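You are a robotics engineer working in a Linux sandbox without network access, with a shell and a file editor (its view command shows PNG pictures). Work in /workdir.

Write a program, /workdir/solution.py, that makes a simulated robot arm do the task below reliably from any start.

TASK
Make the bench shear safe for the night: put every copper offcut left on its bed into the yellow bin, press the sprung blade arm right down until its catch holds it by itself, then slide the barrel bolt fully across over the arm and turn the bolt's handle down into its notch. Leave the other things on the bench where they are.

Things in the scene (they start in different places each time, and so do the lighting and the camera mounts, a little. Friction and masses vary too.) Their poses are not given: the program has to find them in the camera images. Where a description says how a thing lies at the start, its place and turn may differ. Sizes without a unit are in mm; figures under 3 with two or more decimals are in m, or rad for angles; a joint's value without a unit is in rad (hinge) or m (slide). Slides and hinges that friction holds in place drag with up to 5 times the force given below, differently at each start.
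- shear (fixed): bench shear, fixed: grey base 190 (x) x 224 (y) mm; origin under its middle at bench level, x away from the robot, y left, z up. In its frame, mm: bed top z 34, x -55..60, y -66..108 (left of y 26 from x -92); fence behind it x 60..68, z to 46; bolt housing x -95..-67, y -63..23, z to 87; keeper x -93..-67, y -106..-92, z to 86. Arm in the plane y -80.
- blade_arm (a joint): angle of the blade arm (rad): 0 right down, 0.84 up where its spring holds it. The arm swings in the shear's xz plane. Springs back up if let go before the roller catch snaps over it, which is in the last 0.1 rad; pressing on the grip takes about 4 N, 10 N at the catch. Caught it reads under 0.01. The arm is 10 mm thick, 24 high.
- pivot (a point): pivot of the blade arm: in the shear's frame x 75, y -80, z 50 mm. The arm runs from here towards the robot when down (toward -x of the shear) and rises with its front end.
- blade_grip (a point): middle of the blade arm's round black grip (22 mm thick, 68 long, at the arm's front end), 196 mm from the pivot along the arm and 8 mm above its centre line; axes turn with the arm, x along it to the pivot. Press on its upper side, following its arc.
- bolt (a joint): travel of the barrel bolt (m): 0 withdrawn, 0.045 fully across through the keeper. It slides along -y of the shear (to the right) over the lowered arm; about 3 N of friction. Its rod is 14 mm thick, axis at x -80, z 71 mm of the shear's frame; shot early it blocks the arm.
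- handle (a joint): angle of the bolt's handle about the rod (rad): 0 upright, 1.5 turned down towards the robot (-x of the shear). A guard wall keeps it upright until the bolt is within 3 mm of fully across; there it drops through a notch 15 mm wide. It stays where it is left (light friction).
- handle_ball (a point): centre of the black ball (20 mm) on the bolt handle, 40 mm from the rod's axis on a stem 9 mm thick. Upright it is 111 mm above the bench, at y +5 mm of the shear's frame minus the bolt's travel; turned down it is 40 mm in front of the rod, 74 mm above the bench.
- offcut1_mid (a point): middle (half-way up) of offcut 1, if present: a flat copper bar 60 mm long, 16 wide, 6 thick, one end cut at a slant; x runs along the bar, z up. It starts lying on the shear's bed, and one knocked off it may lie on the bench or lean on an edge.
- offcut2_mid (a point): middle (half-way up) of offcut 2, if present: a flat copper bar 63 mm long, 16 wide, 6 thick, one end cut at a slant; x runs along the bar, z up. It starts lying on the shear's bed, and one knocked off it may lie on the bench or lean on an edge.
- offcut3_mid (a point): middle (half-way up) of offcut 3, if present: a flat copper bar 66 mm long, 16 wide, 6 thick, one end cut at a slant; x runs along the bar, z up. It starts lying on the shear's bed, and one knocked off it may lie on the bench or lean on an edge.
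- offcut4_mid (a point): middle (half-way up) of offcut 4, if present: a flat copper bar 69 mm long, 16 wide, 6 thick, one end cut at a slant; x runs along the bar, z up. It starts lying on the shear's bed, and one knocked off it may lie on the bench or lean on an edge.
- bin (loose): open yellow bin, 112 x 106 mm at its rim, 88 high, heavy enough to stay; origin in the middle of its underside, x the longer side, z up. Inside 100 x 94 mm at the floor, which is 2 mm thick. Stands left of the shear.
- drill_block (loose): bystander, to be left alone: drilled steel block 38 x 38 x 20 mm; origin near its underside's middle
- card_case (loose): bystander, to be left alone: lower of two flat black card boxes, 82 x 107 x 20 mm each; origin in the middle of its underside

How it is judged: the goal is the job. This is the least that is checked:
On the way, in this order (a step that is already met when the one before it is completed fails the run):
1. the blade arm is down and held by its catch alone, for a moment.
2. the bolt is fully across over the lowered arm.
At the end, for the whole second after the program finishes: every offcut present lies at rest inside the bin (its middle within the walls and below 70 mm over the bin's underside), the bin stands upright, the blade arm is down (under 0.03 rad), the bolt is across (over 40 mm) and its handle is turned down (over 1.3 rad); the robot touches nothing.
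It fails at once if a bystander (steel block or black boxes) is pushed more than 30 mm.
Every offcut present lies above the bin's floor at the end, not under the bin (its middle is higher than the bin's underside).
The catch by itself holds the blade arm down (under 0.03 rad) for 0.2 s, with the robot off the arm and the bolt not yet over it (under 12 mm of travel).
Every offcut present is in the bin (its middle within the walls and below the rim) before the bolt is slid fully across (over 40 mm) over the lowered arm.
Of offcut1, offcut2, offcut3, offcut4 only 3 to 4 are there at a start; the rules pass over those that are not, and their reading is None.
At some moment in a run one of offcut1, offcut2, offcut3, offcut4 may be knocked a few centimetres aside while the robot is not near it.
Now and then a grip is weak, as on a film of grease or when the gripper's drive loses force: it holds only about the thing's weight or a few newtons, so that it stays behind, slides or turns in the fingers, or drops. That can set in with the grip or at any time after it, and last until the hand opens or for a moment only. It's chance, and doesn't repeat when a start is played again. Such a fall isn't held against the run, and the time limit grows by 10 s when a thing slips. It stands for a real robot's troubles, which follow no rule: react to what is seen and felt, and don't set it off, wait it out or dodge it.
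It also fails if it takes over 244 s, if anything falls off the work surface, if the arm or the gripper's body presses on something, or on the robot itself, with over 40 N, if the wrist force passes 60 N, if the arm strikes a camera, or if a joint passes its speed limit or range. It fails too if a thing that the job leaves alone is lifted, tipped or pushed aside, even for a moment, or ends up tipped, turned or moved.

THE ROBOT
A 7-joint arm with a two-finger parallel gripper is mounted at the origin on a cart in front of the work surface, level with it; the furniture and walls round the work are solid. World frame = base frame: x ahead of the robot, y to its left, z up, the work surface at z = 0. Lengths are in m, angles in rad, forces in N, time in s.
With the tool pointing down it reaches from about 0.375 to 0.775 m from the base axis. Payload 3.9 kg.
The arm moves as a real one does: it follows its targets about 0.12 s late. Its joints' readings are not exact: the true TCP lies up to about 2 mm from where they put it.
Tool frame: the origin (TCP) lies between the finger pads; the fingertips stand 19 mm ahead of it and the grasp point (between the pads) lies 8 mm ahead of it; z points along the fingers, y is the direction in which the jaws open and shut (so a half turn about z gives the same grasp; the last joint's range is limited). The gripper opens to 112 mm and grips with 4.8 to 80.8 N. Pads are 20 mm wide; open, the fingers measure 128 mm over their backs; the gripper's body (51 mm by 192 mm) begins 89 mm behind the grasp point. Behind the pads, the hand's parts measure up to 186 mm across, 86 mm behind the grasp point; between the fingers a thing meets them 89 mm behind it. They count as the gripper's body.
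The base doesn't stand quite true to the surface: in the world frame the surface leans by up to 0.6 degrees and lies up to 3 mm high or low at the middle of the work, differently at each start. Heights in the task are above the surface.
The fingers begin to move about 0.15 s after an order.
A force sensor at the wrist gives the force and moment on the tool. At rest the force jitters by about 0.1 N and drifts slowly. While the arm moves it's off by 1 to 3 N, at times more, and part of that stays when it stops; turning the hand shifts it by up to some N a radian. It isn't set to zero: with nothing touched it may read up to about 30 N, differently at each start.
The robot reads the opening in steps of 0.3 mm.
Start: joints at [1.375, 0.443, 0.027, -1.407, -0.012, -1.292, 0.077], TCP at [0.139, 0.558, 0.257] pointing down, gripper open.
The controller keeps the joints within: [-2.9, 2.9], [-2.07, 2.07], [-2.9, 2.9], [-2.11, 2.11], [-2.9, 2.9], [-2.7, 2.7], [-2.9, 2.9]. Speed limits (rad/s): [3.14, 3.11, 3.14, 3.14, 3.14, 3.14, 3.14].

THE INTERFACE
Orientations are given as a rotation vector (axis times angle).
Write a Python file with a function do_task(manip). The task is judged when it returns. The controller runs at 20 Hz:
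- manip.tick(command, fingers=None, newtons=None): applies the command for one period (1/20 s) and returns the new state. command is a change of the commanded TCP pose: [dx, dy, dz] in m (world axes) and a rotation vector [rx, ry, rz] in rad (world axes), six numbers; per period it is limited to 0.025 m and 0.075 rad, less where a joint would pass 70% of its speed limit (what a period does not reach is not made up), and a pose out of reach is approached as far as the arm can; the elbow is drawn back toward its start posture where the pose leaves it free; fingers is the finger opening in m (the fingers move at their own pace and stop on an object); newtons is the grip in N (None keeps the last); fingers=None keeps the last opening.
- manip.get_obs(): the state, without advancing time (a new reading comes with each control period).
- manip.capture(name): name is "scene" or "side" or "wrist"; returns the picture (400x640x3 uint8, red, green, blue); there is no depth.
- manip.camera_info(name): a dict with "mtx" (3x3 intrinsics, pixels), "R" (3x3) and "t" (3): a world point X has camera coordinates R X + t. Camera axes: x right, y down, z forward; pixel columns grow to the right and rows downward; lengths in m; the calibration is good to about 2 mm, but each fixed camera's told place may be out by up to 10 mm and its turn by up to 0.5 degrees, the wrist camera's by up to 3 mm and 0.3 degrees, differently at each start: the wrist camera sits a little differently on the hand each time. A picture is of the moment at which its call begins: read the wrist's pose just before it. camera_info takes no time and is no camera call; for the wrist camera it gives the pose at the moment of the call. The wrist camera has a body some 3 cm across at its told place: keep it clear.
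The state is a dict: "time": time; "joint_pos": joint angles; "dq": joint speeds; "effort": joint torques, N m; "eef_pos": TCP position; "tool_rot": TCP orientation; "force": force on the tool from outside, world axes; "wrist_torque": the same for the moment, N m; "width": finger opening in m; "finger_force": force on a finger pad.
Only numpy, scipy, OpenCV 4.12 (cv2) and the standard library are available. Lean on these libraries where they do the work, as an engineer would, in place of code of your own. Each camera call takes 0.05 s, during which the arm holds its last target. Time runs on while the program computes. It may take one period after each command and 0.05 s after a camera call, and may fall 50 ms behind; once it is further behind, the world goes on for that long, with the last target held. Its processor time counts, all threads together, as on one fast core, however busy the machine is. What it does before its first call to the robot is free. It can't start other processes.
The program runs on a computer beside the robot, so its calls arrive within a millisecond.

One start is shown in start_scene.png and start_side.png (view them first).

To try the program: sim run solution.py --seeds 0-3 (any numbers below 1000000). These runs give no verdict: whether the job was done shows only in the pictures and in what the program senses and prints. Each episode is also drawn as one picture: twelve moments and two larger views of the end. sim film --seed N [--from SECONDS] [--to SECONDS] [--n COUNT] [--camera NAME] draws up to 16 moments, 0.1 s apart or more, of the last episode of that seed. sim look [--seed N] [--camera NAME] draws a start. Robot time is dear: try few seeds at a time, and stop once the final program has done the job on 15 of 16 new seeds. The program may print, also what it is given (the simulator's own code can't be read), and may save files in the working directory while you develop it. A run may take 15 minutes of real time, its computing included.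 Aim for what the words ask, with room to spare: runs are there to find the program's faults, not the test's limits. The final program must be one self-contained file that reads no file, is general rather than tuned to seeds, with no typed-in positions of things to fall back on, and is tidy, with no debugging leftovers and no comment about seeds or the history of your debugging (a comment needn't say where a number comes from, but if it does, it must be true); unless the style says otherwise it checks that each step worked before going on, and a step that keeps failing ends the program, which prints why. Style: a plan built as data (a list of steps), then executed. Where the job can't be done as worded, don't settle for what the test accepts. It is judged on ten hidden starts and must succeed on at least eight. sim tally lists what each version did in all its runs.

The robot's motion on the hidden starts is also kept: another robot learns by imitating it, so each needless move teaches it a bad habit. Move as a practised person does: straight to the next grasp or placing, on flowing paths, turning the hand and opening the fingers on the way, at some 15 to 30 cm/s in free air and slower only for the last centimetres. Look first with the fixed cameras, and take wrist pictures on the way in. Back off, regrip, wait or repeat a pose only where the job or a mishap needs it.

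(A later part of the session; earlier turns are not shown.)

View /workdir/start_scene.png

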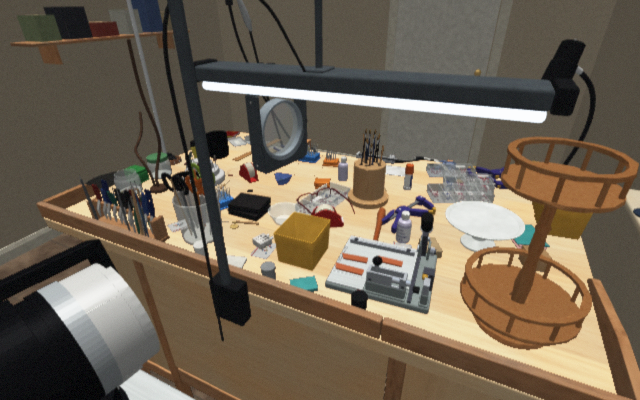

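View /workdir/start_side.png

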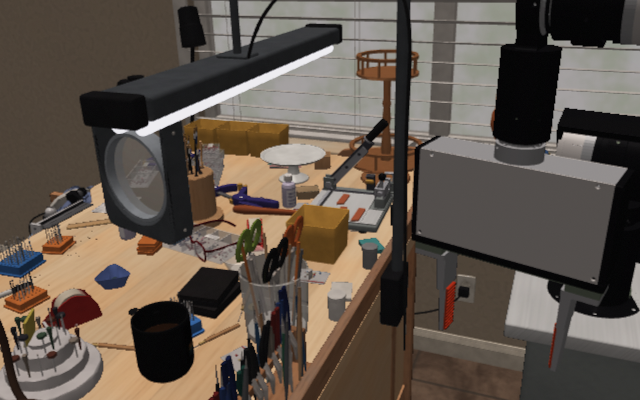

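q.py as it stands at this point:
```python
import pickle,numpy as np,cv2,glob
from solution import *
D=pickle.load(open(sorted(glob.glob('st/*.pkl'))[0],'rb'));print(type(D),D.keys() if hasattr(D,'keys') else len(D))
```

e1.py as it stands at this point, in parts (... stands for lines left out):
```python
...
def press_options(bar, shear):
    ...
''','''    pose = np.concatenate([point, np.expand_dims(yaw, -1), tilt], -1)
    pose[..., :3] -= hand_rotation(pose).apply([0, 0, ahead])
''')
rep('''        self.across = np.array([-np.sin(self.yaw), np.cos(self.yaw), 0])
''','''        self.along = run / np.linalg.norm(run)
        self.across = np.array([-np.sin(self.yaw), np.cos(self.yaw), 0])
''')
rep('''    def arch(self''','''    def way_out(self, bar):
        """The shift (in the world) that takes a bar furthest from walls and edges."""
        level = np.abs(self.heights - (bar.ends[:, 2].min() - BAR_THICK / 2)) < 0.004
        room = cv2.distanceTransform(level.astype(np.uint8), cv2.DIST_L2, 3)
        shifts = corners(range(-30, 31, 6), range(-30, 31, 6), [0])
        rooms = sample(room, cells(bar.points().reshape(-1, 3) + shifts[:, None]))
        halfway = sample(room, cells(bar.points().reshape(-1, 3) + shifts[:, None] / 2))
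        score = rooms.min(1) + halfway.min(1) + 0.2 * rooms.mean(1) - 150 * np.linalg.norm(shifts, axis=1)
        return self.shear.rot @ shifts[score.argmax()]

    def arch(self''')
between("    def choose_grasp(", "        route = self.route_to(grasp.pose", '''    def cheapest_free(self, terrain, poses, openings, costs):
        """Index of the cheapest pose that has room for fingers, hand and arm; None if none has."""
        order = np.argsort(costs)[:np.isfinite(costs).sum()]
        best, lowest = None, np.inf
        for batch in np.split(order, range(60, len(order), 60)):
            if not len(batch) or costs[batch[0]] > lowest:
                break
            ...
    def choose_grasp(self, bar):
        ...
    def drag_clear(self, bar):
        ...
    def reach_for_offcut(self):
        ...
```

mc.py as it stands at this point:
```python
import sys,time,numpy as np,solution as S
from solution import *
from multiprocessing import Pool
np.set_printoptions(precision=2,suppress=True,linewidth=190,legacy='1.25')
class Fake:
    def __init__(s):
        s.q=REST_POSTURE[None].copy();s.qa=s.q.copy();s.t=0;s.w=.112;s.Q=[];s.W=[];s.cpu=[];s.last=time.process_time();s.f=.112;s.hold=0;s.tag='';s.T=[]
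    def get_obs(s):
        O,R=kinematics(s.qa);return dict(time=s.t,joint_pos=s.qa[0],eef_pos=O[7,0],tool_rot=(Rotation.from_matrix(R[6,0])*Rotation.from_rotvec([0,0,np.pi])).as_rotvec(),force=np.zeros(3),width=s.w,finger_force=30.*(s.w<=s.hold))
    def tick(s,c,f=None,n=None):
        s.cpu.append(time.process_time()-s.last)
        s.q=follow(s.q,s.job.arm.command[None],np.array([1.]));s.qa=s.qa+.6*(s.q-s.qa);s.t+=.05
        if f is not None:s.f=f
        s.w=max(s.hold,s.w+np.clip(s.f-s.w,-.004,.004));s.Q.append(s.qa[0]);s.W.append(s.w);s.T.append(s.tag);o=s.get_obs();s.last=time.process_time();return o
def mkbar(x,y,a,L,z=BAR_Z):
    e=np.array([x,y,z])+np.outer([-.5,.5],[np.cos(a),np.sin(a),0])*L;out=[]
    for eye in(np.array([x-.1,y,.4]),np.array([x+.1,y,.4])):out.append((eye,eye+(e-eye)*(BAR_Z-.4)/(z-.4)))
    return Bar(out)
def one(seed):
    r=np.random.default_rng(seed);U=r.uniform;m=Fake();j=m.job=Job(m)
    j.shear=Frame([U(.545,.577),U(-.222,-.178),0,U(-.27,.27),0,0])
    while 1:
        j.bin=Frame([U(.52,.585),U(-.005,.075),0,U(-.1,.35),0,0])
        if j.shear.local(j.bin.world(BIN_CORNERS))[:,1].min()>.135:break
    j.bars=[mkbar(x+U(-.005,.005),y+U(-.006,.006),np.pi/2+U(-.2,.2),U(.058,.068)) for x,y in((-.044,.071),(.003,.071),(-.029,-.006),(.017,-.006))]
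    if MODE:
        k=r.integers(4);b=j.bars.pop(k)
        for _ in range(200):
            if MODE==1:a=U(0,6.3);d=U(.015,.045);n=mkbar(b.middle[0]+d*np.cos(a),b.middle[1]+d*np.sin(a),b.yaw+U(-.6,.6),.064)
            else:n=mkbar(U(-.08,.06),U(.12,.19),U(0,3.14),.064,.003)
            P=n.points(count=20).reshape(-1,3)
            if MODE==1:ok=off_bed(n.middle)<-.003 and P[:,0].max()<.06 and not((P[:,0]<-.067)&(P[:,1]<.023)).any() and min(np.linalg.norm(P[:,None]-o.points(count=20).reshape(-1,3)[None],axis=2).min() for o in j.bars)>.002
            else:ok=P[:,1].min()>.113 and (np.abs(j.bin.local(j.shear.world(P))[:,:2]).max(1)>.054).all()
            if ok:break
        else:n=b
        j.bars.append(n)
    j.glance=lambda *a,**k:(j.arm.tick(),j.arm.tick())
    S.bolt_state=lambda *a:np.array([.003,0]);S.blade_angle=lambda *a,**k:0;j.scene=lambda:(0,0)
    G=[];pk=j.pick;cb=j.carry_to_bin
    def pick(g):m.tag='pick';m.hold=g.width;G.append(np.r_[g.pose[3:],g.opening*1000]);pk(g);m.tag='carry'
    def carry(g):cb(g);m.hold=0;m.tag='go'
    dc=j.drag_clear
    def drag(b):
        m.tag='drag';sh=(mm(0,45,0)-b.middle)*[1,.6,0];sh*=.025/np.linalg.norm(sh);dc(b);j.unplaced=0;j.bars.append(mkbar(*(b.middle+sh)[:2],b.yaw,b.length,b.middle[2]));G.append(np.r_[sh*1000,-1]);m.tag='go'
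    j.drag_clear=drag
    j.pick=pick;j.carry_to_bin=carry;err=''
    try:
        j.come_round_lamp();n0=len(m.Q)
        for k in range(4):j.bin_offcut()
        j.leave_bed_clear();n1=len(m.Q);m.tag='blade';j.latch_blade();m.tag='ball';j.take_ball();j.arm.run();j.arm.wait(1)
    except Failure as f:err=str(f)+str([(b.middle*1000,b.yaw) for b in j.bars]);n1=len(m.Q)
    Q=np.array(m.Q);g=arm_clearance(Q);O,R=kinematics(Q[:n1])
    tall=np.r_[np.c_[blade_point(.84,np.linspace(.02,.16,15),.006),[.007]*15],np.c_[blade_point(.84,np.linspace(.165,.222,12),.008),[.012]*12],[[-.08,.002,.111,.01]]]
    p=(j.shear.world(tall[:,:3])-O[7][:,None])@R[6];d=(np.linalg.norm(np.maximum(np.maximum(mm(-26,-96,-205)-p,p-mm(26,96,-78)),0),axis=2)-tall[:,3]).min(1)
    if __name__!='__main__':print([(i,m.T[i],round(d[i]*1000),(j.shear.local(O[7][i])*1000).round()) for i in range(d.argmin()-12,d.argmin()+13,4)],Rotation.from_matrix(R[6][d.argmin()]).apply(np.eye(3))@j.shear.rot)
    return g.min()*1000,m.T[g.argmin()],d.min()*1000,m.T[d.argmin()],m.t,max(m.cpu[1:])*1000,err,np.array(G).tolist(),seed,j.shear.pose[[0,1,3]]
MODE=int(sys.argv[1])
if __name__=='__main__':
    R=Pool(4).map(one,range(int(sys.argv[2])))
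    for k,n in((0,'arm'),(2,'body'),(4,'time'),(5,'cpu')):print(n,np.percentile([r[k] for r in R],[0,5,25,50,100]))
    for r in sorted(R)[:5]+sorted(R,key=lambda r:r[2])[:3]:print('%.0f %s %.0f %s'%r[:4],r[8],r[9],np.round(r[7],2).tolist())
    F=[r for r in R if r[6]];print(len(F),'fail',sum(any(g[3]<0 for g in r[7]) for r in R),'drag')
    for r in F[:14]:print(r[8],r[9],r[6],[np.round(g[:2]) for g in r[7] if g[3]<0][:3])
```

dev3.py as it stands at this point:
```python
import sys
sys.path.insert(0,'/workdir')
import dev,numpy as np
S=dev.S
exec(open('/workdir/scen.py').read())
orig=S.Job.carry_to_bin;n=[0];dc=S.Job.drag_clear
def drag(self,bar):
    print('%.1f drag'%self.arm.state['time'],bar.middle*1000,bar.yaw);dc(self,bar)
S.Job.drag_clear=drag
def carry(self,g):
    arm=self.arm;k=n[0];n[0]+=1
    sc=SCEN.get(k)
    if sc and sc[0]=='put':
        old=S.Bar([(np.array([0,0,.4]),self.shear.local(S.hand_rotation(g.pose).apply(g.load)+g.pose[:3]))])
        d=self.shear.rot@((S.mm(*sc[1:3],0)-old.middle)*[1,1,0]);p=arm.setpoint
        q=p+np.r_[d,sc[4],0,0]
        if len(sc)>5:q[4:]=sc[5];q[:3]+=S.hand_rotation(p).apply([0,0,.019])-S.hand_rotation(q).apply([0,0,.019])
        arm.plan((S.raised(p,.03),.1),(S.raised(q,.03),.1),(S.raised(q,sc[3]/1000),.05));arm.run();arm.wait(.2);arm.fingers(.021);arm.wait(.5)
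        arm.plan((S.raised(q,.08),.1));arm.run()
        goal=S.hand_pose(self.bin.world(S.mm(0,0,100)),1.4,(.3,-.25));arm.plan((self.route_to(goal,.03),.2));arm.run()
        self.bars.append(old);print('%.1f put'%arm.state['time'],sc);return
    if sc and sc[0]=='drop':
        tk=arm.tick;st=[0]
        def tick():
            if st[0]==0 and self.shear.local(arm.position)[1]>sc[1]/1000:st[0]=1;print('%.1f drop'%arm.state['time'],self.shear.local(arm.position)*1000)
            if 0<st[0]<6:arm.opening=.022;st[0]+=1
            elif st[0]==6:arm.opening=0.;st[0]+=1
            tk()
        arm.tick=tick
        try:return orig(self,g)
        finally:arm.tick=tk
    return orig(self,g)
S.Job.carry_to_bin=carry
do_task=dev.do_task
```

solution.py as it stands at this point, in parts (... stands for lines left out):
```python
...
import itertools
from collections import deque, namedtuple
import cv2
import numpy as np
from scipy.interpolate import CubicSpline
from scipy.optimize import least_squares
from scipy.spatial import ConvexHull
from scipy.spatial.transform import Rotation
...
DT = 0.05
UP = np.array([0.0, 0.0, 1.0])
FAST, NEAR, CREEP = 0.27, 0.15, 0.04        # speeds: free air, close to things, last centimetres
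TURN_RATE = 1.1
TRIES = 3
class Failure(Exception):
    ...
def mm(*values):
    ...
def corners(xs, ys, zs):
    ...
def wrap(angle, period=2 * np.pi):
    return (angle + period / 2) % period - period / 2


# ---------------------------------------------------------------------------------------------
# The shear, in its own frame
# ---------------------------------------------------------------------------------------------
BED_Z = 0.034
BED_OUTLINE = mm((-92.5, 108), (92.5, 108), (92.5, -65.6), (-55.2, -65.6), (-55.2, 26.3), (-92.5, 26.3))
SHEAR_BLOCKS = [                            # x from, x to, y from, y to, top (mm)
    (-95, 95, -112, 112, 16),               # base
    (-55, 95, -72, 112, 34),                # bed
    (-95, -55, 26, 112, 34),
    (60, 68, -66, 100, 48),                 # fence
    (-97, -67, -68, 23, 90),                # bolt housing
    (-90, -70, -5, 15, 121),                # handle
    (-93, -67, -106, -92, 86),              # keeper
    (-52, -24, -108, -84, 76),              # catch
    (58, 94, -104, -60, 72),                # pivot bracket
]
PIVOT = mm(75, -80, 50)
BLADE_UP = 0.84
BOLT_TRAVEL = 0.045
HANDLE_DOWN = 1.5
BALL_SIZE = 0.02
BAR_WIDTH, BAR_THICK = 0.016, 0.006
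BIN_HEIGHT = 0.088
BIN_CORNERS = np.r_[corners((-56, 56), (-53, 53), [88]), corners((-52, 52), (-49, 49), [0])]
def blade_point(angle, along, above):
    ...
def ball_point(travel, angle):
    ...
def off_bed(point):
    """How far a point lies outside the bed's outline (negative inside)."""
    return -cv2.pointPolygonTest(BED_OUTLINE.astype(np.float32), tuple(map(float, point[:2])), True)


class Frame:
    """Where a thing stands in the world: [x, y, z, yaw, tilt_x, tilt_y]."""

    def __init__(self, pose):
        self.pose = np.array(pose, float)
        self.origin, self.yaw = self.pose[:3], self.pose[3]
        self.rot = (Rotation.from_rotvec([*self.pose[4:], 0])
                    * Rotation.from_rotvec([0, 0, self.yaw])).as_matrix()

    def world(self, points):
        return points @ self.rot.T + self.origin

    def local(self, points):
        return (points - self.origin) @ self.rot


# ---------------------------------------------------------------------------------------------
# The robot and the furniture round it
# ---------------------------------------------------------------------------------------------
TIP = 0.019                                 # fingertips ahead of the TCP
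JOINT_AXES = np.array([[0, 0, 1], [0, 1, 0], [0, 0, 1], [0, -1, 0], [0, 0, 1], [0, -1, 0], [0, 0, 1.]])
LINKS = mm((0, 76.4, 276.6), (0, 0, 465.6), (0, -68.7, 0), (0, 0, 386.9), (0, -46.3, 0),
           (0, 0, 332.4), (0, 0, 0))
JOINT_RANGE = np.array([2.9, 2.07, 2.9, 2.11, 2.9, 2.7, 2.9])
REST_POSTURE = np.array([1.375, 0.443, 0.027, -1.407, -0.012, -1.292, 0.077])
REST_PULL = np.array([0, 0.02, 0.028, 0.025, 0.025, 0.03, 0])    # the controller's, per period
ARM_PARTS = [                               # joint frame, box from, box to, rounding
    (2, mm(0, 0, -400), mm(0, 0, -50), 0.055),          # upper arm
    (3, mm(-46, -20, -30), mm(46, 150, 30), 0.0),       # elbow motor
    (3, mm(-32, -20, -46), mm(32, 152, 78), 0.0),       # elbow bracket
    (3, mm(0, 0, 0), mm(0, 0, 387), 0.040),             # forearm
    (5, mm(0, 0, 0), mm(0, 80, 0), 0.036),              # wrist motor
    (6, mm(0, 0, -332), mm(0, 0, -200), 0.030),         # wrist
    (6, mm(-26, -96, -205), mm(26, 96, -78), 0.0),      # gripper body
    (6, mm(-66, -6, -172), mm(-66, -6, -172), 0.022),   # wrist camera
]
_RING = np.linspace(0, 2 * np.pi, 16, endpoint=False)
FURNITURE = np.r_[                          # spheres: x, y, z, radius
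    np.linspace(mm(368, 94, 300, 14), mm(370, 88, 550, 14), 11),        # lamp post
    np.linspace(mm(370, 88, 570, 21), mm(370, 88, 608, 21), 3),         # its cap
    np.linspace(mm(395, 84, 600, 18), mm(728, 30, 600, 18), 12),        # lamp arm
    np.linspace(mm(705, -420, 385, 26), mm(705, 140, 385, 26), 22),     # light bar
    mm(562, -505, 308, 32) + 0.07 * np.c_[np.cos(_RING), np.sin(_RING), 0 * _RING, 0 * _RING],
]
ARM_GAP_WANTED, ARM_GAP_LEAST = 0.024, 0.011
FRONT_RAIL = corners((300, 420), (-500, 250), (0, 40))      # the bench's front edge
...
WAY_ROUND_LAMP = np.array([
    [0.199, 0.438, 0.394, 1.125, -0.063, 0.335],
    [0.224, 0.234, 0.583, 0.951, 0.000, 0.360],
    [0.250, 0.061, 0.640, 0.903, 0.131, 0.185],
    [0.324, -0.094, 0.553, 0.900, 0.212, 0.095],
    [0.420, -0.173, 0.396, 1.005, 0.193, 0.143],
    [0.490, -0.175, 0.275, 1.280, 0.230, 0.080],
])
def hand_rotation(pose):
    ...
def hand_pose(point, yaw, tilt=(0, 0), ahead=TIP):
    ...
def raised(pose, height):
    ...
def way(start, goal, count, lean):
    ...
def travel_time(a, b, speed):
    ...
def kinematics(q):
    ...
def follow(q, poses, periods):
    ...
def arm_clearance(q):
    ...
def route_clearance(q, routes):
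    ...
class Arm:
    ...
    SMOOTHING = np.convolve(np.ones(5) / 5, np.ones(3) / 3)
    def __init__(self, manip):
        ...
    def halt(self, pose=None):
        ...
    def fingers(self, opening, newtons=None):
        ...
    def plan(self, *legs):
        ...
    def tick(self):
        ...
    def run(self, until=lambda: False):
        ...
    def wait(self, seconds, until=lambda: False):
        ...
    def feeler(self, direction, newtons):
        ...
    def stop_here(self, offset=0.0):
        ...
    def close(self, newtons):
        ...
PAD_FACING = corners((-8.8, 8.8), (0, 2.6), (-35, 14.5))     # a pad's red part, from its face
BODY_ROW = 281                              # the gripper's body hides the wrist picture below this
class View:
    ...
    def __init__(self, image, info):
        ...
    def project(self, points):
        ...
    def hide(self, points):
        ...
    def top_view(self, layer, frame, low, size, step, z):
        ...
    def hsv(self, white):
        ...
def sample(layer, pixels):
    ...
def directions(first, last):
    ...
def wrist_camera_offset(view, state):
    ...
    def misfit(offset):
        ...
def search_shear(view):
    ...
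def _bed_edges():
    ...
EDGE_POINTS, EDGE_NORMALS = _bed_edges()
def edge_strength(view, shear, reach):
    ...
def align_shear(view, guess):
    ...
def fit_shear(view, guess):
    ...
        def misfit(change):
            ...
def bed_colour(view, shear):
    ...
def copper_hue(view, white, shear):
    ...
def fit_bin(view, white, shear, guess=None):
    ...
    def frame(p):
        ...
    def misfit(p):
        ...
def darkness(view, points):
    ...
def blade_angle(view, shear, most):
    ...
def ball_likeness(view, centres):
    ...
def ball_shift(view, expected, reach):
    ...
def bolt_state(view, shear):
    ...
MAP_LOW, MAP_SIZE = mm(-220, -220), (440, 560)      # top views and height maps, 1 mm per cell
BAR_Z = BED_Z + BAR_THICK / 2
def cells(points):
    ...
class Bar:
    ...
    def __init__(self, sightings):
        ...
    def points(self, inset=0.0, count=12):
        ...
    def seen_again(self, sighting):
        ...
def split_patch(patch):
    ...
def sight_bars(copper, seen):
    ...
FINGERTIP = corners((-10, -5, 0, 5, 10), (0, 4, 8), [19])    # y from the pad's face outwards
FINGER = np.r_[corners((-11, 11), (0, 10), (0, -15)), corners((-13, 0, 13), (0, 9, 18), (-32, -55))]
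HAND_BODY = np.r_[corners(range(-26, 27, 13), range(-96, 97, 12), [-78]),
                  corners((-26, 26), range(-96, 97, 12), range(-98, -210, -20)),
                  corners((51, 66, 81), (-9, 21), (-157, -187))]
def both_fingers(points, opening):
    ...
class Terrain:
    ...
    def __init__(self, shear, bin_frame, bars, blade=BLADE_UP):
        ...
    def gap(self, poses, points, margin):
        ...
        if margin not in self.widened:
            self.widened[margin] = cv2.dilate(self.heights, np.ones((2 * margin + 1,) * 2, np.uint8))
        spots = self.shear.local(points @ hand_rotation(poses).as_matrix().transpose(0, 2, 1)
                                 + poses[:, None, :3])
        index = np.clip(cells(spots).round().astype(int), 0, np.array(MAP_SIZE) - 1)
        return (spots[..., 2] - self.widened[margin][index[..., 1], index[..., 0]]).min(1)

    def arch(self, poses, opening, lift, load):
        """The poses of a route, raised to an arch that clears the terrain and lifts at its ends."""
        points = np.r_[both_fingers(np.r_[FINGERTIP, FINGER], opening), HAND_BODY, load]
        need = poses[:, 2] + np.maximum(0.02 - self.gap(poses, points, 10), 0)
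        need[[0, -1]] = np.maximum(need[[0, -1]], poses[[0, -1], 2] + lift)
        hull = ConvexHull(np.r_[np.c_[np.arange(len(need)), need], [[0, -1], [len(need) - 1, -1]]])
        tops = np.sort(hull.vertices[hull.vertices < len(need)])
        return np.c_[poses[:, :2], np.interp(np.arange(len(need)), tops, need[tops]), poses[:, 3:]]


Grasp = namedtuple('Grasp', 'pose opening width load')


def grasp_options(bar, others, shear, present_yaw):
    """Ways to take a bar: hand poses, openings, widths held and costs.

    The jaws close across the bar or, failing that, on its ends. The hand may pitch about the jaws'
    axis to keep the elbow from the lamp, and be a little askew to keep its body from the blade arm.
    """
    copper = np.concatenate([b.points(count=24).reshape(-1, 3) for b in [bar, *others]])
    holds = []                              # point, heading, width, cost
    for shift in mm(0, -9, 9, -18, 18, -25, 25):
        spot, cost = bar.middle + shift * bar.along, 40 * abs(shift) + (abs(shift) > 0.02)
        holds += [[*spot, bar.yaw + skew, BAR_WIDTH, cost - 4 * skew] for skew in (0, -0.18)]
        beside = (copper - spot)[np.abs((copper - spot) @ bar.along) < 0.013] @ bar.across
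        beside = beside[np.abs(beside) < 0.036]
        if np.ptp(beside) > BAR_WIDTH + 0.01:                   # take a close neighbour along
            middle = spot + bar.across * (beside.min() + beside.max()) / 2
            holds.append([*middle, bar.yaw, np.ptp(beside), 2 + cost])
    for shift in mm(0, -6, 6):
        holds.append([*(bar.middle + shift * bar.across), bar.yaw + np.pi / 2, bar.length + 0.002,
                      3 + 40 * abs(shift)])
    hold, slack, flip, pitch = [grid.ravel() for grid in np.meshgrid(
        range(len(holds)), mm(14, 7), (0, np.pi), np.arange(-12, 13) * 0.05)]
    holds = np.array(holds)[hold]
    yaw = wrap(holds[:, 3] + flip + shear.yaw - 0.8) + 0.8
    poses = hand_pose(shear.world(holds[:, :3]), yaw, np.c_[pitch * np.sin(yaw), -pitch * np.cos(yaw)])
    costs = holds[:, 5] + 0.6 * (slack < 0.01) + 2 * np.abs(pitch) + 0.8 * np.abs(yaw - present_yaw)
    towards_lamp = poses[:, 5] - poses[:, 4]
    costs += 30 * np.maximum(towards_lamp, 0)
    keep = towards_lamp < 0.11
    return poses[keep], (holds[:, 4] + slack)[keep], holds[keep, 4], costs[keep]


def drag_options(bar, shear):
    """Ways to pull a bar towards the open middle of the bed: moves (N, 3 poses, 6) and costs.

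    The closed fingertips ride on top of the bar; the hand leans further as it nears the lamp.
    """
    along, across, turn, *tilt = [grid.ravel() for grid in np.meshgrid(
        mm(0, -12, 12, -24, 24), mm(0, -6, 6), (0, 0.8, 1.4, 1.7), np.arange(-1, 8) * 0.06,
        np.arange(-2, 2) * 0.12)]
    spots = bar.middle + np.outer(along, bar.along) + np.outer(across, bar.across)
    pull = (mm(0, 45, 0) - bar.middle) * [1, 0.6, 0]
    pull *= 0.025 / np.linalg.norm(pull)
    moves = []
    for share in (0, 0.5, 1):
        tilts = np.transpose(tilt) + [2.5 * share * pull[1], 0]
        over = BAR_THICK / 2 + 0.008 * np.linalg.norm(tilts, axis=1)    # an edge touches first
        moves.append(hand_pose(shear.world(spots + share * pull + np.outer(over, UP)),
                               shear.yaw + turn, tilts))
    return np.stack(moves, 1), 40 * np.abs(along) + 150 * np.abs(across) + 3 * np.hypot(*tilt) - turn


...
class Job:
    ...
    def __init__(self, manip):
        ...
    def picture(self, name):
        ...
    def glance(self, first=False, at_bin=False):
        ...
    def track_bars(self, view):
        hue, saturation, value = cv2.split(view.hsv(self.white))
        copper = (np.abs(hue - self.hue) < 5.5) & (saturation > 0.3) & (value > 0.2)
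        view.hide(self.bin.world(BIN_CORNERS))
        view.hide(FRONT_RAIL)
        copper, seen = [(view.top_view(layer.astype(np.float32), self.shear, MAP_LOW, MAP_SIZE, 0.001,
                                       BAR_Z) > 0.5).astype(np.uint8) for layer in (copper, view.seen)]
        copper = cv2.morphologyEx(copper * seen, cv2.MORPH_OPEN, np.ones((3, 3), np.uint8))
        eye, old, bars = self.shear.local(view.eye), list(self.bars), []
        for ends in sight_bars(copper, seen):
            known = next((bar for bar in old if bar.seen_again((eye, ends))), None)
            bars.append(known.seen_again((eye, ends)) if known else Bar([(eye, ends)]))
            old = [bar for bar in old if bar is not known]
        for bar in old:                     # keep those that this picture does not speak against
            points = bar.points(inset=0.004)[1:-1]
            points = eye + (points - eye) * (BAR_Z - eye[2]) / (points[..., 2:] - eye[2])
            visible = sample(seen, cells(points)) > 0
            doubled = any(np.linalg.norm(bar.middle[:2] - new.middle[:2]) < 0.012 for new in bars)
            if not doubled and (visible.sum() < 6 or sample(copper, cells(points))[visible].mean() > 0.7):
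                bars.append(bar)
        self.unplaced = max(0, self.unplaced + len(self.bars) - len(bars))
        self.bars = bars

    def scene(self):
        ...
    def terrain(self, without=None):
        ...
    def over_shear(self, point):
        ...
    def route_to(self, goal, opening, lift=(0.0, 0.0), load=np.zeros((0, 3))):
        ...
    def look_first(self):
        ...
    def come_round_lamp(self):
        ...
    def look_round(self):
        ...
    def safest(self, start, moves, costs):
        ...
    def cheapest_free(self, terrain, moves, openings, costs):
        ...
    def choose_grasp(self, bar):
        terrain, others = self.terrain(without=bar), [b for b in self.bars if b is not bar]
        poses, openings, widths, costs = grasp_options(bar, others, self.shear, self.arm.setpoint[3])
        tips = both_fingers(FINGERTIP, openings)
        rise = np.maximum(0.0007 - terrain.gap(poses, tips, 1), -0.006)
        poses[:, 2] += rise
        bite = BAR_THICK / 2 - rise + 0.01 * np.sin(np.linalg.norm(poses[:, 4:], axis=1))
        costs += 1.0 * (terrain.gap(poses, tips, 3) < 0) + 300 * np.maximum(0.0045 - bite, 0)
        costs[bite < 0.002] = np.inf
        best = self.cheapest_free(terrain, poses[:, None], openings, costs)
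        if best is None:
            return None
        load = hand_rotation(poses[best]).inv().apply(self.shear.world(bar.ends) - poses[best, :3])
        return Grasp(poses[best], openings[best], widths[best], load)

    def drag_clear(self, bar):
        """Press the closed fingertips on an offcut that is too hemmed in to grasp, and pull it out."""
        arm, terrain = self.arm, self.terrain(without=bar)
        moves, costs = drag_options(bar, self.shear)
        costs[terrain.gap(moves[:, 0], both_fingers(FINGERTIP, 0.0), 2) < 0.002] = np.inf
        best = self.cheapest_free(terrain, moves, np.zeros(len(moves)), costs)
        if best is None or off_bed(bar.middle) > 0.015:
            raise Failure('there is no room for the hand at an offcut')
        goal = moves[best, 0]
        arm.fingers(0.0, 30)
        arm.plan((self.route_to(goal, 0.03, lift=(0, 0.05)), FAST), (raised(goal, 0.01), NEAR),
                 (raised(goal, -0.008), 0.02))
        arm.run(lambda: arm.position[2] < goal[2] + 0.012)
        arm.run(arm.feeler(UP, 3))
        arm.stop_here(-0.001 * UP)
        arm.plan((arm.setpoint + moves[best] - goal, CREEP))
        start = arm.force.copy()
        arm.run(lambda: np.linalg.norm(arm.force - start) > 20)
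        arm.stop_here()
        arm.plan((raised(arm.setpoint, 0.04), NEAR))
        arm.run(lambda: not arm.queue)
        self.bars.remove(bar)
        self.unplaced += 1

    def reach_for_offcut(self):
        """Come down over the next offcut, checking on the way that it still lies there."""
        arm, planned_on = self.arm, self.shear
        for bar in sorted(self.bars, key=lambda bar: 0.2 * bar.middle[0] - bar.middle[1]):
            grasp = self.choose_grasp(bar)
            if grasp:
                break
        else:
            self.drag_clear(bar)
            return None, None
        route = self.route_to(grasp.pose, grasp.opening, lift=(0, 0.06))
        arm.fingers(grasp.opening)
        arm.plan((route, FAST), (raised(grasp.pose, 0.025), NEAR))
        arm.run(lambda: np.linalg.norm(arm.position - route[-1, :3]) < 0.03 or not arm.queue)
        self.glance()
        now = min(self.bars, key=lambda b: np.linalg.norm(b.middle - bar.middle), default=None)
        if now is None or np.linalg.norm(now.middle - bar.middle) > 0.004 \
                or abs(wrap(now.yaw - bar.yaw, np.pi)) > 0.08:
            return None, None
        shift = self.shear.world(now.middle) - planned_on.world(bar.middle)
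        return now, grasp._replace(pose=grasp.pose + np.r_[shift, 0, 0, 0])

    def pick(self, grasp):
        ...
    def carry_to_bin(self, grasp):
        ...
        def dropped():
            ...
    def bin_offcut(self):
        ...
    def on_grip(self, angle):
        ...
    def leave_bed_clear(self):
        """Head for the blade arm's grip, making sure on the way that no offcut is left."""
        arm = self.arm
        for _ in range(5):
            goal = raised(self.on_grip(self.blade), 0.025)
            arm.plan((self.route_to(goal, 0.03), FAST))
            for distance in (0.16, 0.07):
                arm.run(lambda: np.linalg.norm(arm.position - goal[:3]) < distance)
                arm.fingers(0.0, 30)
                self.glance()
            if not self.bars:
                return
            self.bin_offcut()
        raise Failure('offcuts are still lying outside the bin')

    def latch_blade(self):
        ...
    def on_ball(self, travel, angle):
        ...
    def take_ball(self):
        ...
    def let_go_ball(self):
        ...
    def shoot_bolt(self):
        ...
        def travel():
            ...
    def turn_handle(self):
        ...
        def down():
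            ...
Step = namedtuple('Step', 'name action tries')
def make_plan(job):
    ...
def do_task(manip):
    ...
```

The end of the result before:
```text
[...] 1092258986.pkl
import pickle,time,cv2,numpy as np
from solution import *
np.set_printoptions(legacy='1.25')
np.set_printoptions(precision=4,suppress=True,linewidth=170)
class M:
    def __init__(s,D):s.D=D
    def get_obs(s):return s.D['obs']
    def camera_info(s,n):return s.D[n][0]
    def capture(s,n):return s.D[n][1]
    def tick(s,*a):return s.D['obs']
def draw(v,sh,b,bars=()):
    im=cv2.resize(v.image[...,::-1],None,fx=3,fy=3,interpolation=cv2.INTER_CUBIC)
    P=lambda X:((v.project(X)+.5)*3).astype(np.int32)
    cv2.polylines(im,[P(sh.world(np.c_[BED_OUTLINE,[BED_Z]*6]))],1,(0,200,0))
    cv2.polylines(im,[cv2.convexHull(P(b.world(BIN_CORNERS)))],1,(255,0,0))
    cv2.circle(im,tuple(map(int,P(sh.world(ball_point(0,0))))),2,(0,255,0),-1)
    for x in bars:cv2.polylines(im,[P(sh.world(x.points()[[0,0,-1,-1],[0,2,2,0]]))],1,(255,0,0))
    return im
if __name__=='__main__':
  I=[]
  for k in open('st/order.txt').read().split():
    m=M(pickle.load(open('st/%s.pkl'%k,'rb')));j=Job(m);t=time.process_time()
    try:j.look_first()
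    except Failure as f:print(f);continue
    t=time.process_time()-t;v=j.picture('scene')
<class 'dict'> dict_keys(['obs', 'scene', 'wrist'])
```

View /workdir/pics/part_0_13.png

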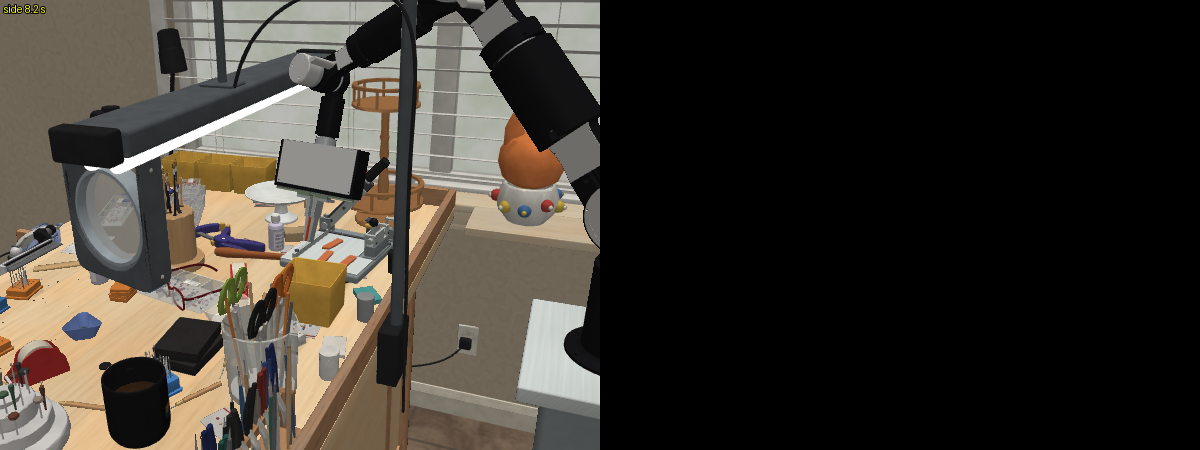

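```bash
cd /workdir && cat > g2.py <<'EOF'
import pickle
def do_task(m):
    pickle.dump({n:(m.camera_info(n),m.capture(n)) for n in('scene','side')},open('/workdir/d/two.pkl','wb'))
EOF
sim run g2.py --seeds 13 | head -1; cat > q.py <<'EOF'
import pickle,numpy as np,cv2
from solution import *
D=pickle.load(open('d/two.pkl','rb'));I=[]
for n in('scene','side'):
    v=View(D[n][1],D[n][0]);im=cv2.resize((255*(v.image[:220,:,::-1]/255.)**.7).astype(np.uint8),None,fx=2.5,fy=2.5,interpolation=cv2.INTER_CUBIC)
    for p in FURNITURE[26:48]:cv2.circle(im,tuple(((v.project(p[:3])+.5)*2.5).astype(int).tolist()),2,(0,255,0),-1)
    I.append(im)
cv2.imwrite('d/a.png',np.vstack(I))
EOF
python3 q.py
```

View /workdir/d/a.png

```text
seed 13: ran (1.4 s)
```

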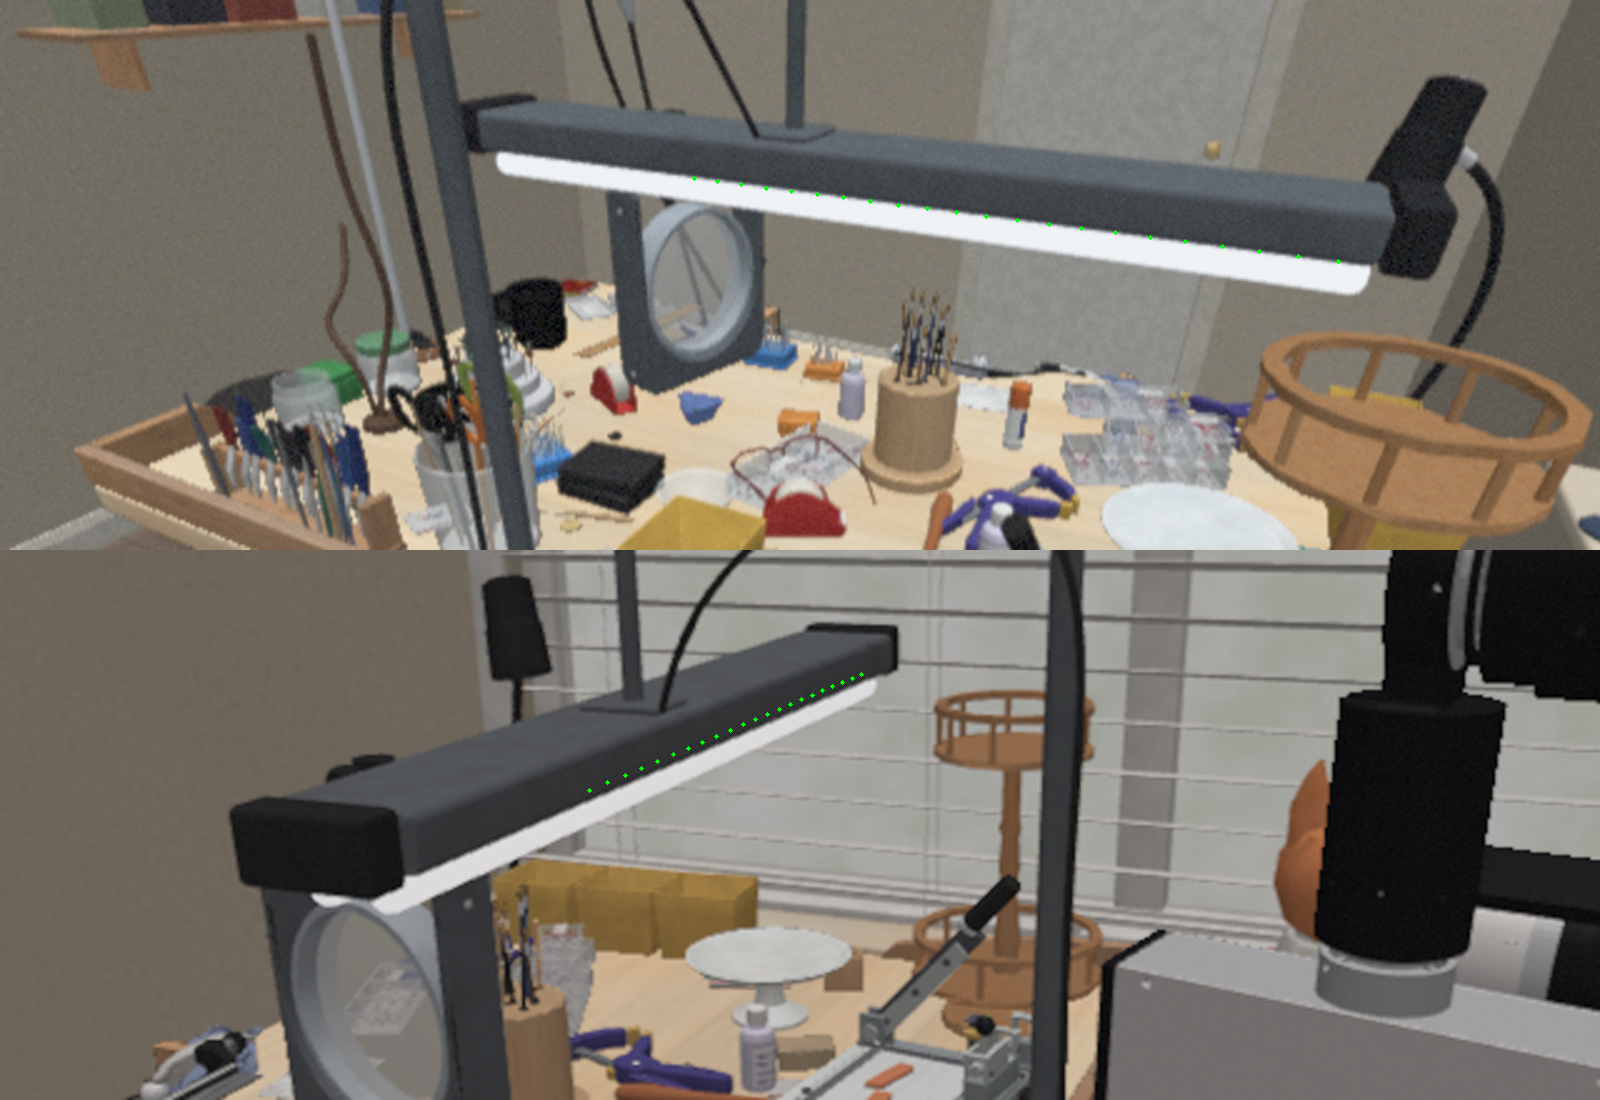

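```bash
cd /workdir && cat > q.py <<'EOF'
import pickle,numpy as np,cv2
from solution import *
np.set_printoptions(precision=1,suppress=True)
D=pickle.load(open('d/two.pkl','rb'));V=[View(D[n][1],D[n][0]) for n in('scene','side')]
def pl(v,a,b,o):
    r=[v.rot.T@np.linalg.solve(v.mtx,[x/2.5-.5,(y-o)/2.5-.5,1]) for x,y in(a,b)];n=np.cross(*r);return n,n@v.eye
for A,B in((((500,151),(1370,263)),((415,877),(885,673))),(((485,116),(1390,210)),((410,818),(885,640)))):
    (n1,d1),(n2,d2)=pl(V[0],*A,0),pl(V[1],*B,550)
    print([np.linalg.solve([n1,n2,[0,1,0]],[d1,d2,y])*1000 for y in(-.4,-.2,0,.3)])
print(V[0].eye*1000,V[1].eye*1000)
EOF
python3 q.py
```

```text
[array([ 653.2, -400. ,  399.5]), array([ 654.6, -200. ,  399.4]), array([656. ,   0. , 399.4]), array([658.2, 300. , 399.4])]
[array([ 638.9, -400. ,  437.2]), array([ 646.6, -200. ,  435.2]), array([654.3,   0. , 433.1]), array([665.8, 300. , 430. ])]
[ -56.1 -349.9  572.7] [ 131.5 1089.8  644.6]
```

```bash
cd /workdir && cat >> q.py <<'EOF'
for a,b in(((463,103),(398,812)),((468,152),(402,892)),((1408,212),(897,628)),((1400,275),(897,670)),((795,128),(633,700)),((533,96),(233,806))):
    M=[];y=[]
    for v,(x,yy),o in zip(V,(a,b),(0,550)):
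        r=v.rot.T@np.linalg.solve(v.mtx,[x/2.5-.5,(yy-o)/2.5-.5,1]);r/=np.linalg.norm(r);M.append(np.eye(3)-np.outer(r,r));y.append(M[-1]@v.eye)
    M=np.vstack(M);y=np.hstack(y);p=np.linalg.lstsq(M,y,rcond=None)[0];print(p*1000,np.abs(M@p-y).max()*1000)
EOF
python3 q.py
```

```text
[array([ 653.2, -400. ,  399.5]), array([ 654.6, -200. ,  399.4]), array([656. ,   0. , 399.4]), array([658.2, 300. , 399.4])]
[array([ 638.9, -400. ,  437.2]), array([ 646.6, -200. ,  435.2]), array([654.3,   0. , 433.1]), array([665.8, 300. , 430. ])]
[ -56.1 -349.9  572.7] [ 131.5 1089.8  644.6]
[675.2 400.1 435.5] 2.612558629589312
[675.1 404.6 388.4] 1.6173442578078512
[ 675.6 -447.1  430.2] 0.04896771197704375
[ 678.5 -456.5  386.6] 1.118714413200217
[721.8  39.2 435.2] 1.9508477196957252
[789.2 406.8 429.9] 2.2881484119047224
```

```bash
cd /workdir && cat > e6.py <<'EOF'
exec(open('ed.py').read())
rep("np.linspace(mm(705, -420, 385, 26), mm(705, 140, 385, 26), 22),     # light bar","np.linspace(mm(708, -420, 408, 38), mm(708, 140, 408, 38), 22),     # light bar")
rep("(-55, 95, -72, 112, 34), ","(-55, 95, -72, 109, 34), ");rep("(-95, -55, 26, 112, 34)","(-95, -55, 26, 109, 34)")
rep("(value > 0.2)","(value > 0.1)")
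between("def grasp_options(","    hold, slack, flip",'''def grasp_options(bar, shear, present_yaw):
    """Ways to take a bar: hand poses, openings, widths held and costs.

    The jaws close across the bar or, failing that, on its ends. The hand may pitch about the jaws'
    axis to keep the elbow from the lamp, and be a little askew to keep its body from the blade arm.
    """
    holds = []                              # point, heading, width, cost
    for shift, skew in itertools.product(mm(0, -9, 9, -18, 18, -25, 25), (0, -0.18)):
        holds.append([*(bar.middle + shift * bar.along), bar.yaw + skew, BAR_WIDTH,
                      40 * abs(shift) + (abs(shift) > 0.02) + 4 * abs(skew)])
    for shift, skew in itertools.product(mm(0, -5, 5, -10, 10), (0, -0.18, 0.18)):
        if abs(shift) + abs(skew) * bar.length / 2 < 0.012:
            holds.append([*(bar.middle + shift * bar.across), bar.yaw + np.pi / 2 + skew,
                          bar.length + 0.002, 3 + 100 * abs(shift) + 4 * abs(skew)])
''')
rep('''        terrain, others = self.terrain(without=bar), [b for b in self.bars if b is not bar]
        poses, openings, widths, costs = grasp_options(bar, others, self.shear''','''        terrain = self.terrain(without=bar)
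        poses, openings, widths, costs = grasp_options(bar, self.shear''')
rep('''def drag_options(bar, shear):
    """Ways to pull a bar towards the open middle of the bed: moves''','''def drag_options(bar, pull, shear):
    """Ways to drag a bar by the vector `pull`: moves''')
rep('''    pull = (mm(0, 45, 0) - bar.middle) * [1, 0.6, 0]
    pull *= 0.025 / np.linalg.norm(pull)
''','')
rep('''    def arch(self''','''    def way_out(self, bar):
        """The merit and vector of the pull that best frees a bar and nears the bed's middle."""
        room = cv2.distanceTransform((self.heights < bar.middle[2]).astype(np.uint8), cv2.DIST_L2, 3)
        pulls = 0.025 * np.pad(directions(0, 350).T, ((0, 0), (0, 1)))
        swept = np.concatenate([bar.points(inset=0.003).reshape(-1, 3) + share * pulls[:, None]
                                for share in (0.3, 0.6, 1)], 1)
        beside = sample(room, cells(bar.points()[:, 1] + pulls[:, None])).clip(0, 24).mean(1)
        merits = beside - 150 * np.linalg.norm(bar.middle + pulls - mm(0, 45, 37), axis=1)
        merits -= 30 * (sample(room, cells(swept)).min(1) == 0)
        return merits.max(), pulls[merits.argmax()]

    def arch(self''')
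between("    def drag_clear(","        arm.fingers(0.0, 30)\n        arm.plan((self.route_to(goal, 0.03, lift",'''    def choose_drag(self):
        """An offcut on the bed and the move that drags it to where it can be grasped."""
        ways = [(*self.terrain(without=bar).way_out(bar), bar)
                for bar in self.bars if off_bed(bar.middle) < 0.015]
        for _, pull, bar in sorted(ways, key=lambda way_out: -way_out[0]):
            terrain = self.terrain(without=bar)
            moves, costs = drag_options(bar, pull, self.shear)
            costs[terrain.gap(moves[:, 0], both_fingers(FINGERTIP, 0.0), 2) < 0.002] = np.inf
            best = self.cheapest_free(terrain, moves, np.zeros(len(moves)), costs)
            if best is not None:
                return bar, moves[best]
        raise Failure('there is no room for the hand at an offcut')

    def drag_clear(self, bar, move):
        """Press the closed fingertips on an offcut that is too hemmed in to grasp, and pull it out."""
        arm, goal = self.arm, move[0]
''')
rep("arm.setpoint + moves[best] - goal","arm.setpoint + move - goal")
rep("            self.drag_clear(bar)\n","            self.drag_clear(*self.choose_drag())\n")
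save()
s=open('mc.py').read()
s=s.replace("def drag(b):","def drag(b,mv):").replace("sh=(mm(0,45,0)-b.middle)*[1,.6,0];sh*=.025/np.linalg.norm(sh);dc(b)","sh=j.terrain(without=b).way_out(b)[1];dc(b,mv)")
open('mc.py','w').write(s)
s=open('dev3.py').read()
s=s.replace("def drag(self,bar):","def drag(self,bar,mv):").replace("dc(self,bar)","print(mv);dc(self,bar,mv)")
open('dev3.py','w').write(s)
EOF
python3 e6.py;  export OMP_NUM_THREADS=1 OPENBLAS_NUM_THREADS=1; python3 mc.py 0 240 | cut -c1-200; for m in 1 2; do python3 mc.py $m 160 | cut -c1-200; done
```

```text
arm [ 9.19 12.39 19.2  21.09 24.95]
body [ 5.62  6.13  9.69 11.38 13.26]
time [15.85 25.65 26.15 26.6  28.05]
cpu [29.55 30.38 33.59 39.79 53.59]
9 pick 10 carry 174 [ 0.57 -0.19  0.23] [[1.79, 0.29, 0.06, 30.0], [1.74, 0.34, 0.06, 30.0], [1.85, 0.1, 0.03, 23.0], [1.75, 0.1, 0.02, 30.0]]
10 pick 6 carry 4 [ 0.58 -0.2   0.26] [[1.98, 0.18, 0.08, 30.0], [1.62, 0.3, 0.01, 30.0], [2.02, 0.05, 0.02, 30.0], [1.91, 0.05, 0.02, 30.0]]
10 go 12 carry 206 [ 0.57 -0.2   0.27] [[1.89, 0.24, 0.08, 30.0], [1.82, 0.29, 0.07, 30.0], [1.97, 0.09, 0.04, 30.0], [1.87, 0.05, 0.01, 30.0]]
10 go 12 carry 183 [ 0.58 -0.18  0.1 ] [[1.61, 0.3, 0.01, 30.0], [1.67, 0.3, 0.03, 30.0], [1.62, 0.15, 0.01, 30.0], [1.6, 0.1, 0.0, 30.0]]
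10 go 12 carry 179 [ 0.57 -0.18  0.25] [[1.78, 0.29, 0.06, 30.0], [1.68, 0.35, 0.04, 30.0], [1.62, 0.15, 0.01, 30.0], [1.73, 0.1, 0.02, 30.0]]
21  6 carry 123 [ 0.57 -0.22 -0.15] [[1.55, 0.2, -0.0, 30.0], [1.55, 0.2, -0.0, 30.0], [1.59, 0.05, 0.0, 30.0], [1.31, 0.1, -0.03, 30.0]]
23 pick 6 carry 235 [ 0.56 -0.22 -0.23] [[1.38, 0.29, -0.06, 30.0], [1.53, 0.2, -0.01, 30.0], [1.25, 0.09, -0.03, 30.0], [1.5, 0.05, -0.0, 30.0]]
19 go 6 carry 102 [ 0.55 -0.2   0.17] [[1.94, 0.19, 0.07, 30.0], [1.86, 0.29, 0.08, 30.0], [1.91, 0.09, 0.03, 30.0], [1.73, 0.15, 0.02, 30.0]]
1 fail 0 drag
51 [ 0.58 -0.21 -0.13] there is no way past the lamp[(array([21.43, -5.04, 37.  ]), 1.6650965961787125)] []
arm [ 0.09 11.57 19.3  20.94 24.36]
body [-2.79  0.54  6.88  9.49 13.21]
time [15.3  25.6  26.25 26.8  35.6 ]
cpu [29.16 29.84 31.82 35.71 56.18]
0 carry 13 carry 100 [ 0.57 -0.2  -0.11] [[1.53, 0.35, -0.01, 30.0], [1.33, 0.29, -0.07, 30.0], [1.66, 0.1, 0.01, 30.0], [1.34, 0.1, -0.02, 30.0]]
9 drag 6 carry 56 [ 0.57 -0.22  0.26] [[1.87, 0.19, 0.06, 30.0], [1.98, 0.18, 0.08, 30.0], [1.77, 0.05, 0.01, 30.0], [-8.55, 23.49, 0.0, -1.0], [1.65, 0.0, 0.0, 30.0]]
10 pick 12 carry 4 [ 0.58 -0.2   0.26] [[1.97, 0.37, 0.16, 30.0], [1.62, 0.3, 0.01, 30.0], [2.02, 0.05, 0.02, 30.0], [1.91, 0.05, 0.02, 30.0]]
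10 pick 11 carry 97 [ 0.57 -0.2   0.01] [[1.52, 0.25, -0.01, 30.0], [1.54, 0.3, -0.01, 30.0], [1.38, 0.1, -0.02, 23.0], [1.65, 0.05, 0.0, 23.0]]
10 carry 10 carry 9 [ 0.57 -0.21  0.06] [[1.44, 0.25, -0.03, 30.0], [1.43, 0.25, -0.04, 30.0], [1.55, 0.1, -0.0, 30.0], [1.87, 0.0, 0.0, 30.0]]
12 pick -3 drag 21 [ 0.57 -0.2   0.11] [[1.69, 0.25, 0.03, 30.0], [1.7, 0.3, 0.04, 30.0], [1.57, 0.15, 0.0, 30.0], [-16.07, 19.15, 0.0, -1.0], [1.63, 0.1, 0.01, 30.0]]
20 pick -2 drag 14 [ 0.57 -0.21  0.11] [[1.67, 0.25, 0.02, 30.0], [1.56, 0.25, -0.0, 30.0], [1.57, 0.1, 0.0, 30.0], [-12.5, 21.65, 0.0, -1.0], [1.12, 0.13, -0.07, 30.0]]
20 pick -1 drag 92 [ 0.56 -0.22 -0.08] [[1.54, 0.2, -0.01, 30.0], [1.49, 0.2, -0.02, 30.0], [12.5, 21.65, 0.0, -1.0], [1.31, 0.14, -0.04, 30.0], [1.42, 0.05, -0.01, 30.0]]
6 fail 29 drag
51 [ 0.58 -0.21 -0.13] there is no way past the lamp[(array([21.43, -5.04, 37.  ]), 1.6650965961787125)] []
82 [ 0.58 -0.18 -0.15] there is no way past the lamp[] []
110 [ 0.57 -0.2   0.11] there is no way past the lamp[(array([ 30.6 , -31.15,  37.  ]), 1.8535758500968935)] []
122 [ 0.57 -0.21 -0.07] there is no way past the lamp[(array([ 32.45, -24.62,  37.  ]), 2.018544121054868)] []
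145 [ 0.56 -0.21  0.2 ] there is no room for the hand at an offcut[(array([ 46.32, -44.63,  37.  ]), 1.5315231327812524)] []
157 [ 0.55 -0.18 -0.06] there is no room for the hand at an offcut[(array([-38.7 , -54.27,  36.56]), 1.4980997841214494)] []
arm [ 7.88 13.36 18.94 21.32 26.59]
body [ 5.6   6.05 10.1  11.57 13.38]
time [14.65 16.15 21.55 26.75 29.15]
cpu [30.28 32.31 37.89 44.58 56.81]
8 carry 12 carry 48 [ 0.56 -0.2   0.01] [[1.51, 0.25, -0.02, 30.0], [2.04, 0.36, 0.18, 30.0], [1.57, 0.35, -0.0, 30.0], [1.39, 0.15, -0.03, 30.0]]
9 pick 8 carry 116 [ 0.55 -0.18  0.25] [[2.0, 0.23, 0.1, 30.0], [1.82, 0.1, 0.02, 23.0], [1.84, 0.39, 0.11, 79.97], [1.75, 0.15, 0.03, 30.0]]
10 pick 12 carry 4 [ 0.58 -0.2   0.26] [[1.81, 0.0, 0.0, 30.0], [1.62, 0.3, 0.01, 30.0], [2.02, 0.05, 0.02, 30.0], [1.91, 0.05, 0.02, 30.0]]
11 pick 11 carry 101 [ 0.58 -0.21  0.15] [[1.63, 0.45, 0.03, 79.97], [1.91, 0.19, 0.07, 30.0], [1.68, 0.1, 0.01, 30.0], [1.73, 0.05, 0.01, 30.0]]
12 pick 12 carry 119 [ 0.58 -0.19  0.17] [[2.45, 0.0, 0.0, 30.0], [1.62, 0.35, 0.02, 30.0], [1.59, 0.15, 0.0, 30.0], [1.76, 0.1, 0.02, 30.0]]
18 pick 6 carry 57 [ 0.57 -0.2   0.18] [[0.25, 0.01, -0.05, 30.0], [1.67, 0.15, 0.02, 30.0], [1.93, 0.19, 0.07, 30.0], [1.58, 0.1, 0.0, 30.0]]
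21 pick 6 carry 123 [ 0.57 -0.22 -0.15] [[1.47, 0.4, -0.04, 79.97], [1.55, 0.2, -0.0, 30.0], [1.59, 0.05, 0.0, 30.0], [1.31, 0.1, -0.03, 30.0]]
22 go 6 carry 27 [ 0.57 -0.21 -0.2 ] [[1.5, 0.5, -0.03, 30.0], [1.28, 0.29, -0.09, 30.0], [1.51, 0.2, -0.01, 30.0], [1.47, 0.05, -0.01, 30.0]]
48 fail 0 drag
1 [ 0.56 -0.18 -0.19] there is no room for the hand at an offcut[(array([ -4.23, 139.38,   3.19]), 0.5044355773978149)] []
12 [ 0.55 -0.18 -0.17] there is no room for the hand at an offcut[(array([ 29.04, 134.09,   3.19]), 0.4218540945306599)] []
15 [ 0.57 -0.19 -0.08] there is no room for the hand at an offcut[(array([ 55.42, 173.5 ,   3.19]), 2.459744632937147)] []
16 [ 0.56 -0.2  -0.22] there is no room for the hand at an offcut[(array([ 27.72, 148.95,   3.19]), 2.133060269662005)] []
19 [ 0.56 -0.18 -0.12] there is no room for the hand at an offcut[(array([ 39.28, 150.14,   3.19]), 0.40555010348810827)] []
25 [ 0.55 -0.22 -0.15] there is no room for the hand at an offcut[(array([ 14.11, 137.15,   3.19]), 2.626742724325287)] []
26 [ 0.56 -0.21 -0.23] there is no room for the hand at an offcut[(array([ 50.48, 186.55,   3.19]), 0.5027333092731161)] []
30 [ 0.55 -0.2  -0.22] there is no room for the hand at an offcut[(array([ 55.15, 150.41,   3.19]), 0.381408353038171)] []
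34 [ 0.55 -0.18 -0.14] there is no room for the hand at an offcut[(array([-78.87, 179.88,   3.18]), 1.8302358318551475)] []
37 [ 0.57 -0.19 -0.23] there is no room for the hand at an offcut[(array([ 59.  , 173.76,   3.19]), 0.01634626316547118)] []
39 [ 0.56 -0.2  -0.2 ] there is no room for the hand at an offcut[(array([ 28.08, 155.78,   3.19]), 0.5442304374932208)] []
41 [ 0.58 -0.19 -0.2 ] there is no room for the hand at an offcut[(array([ 37.25, 182.79,   3.19]), 0.7156213979899755)] []
43 [ 0.57 -0.22 -0.26] there is no room for the hand at an offcut[(array([ 52.  , 189.85,   3.19]), 0.10601809320152095)] []
44 [ 0.55 -0.21 -0.05] there is no room for the hand at an offcut[(array([ 27.43, 140.18,   3.19]), 0.4601859560174808)] []
```

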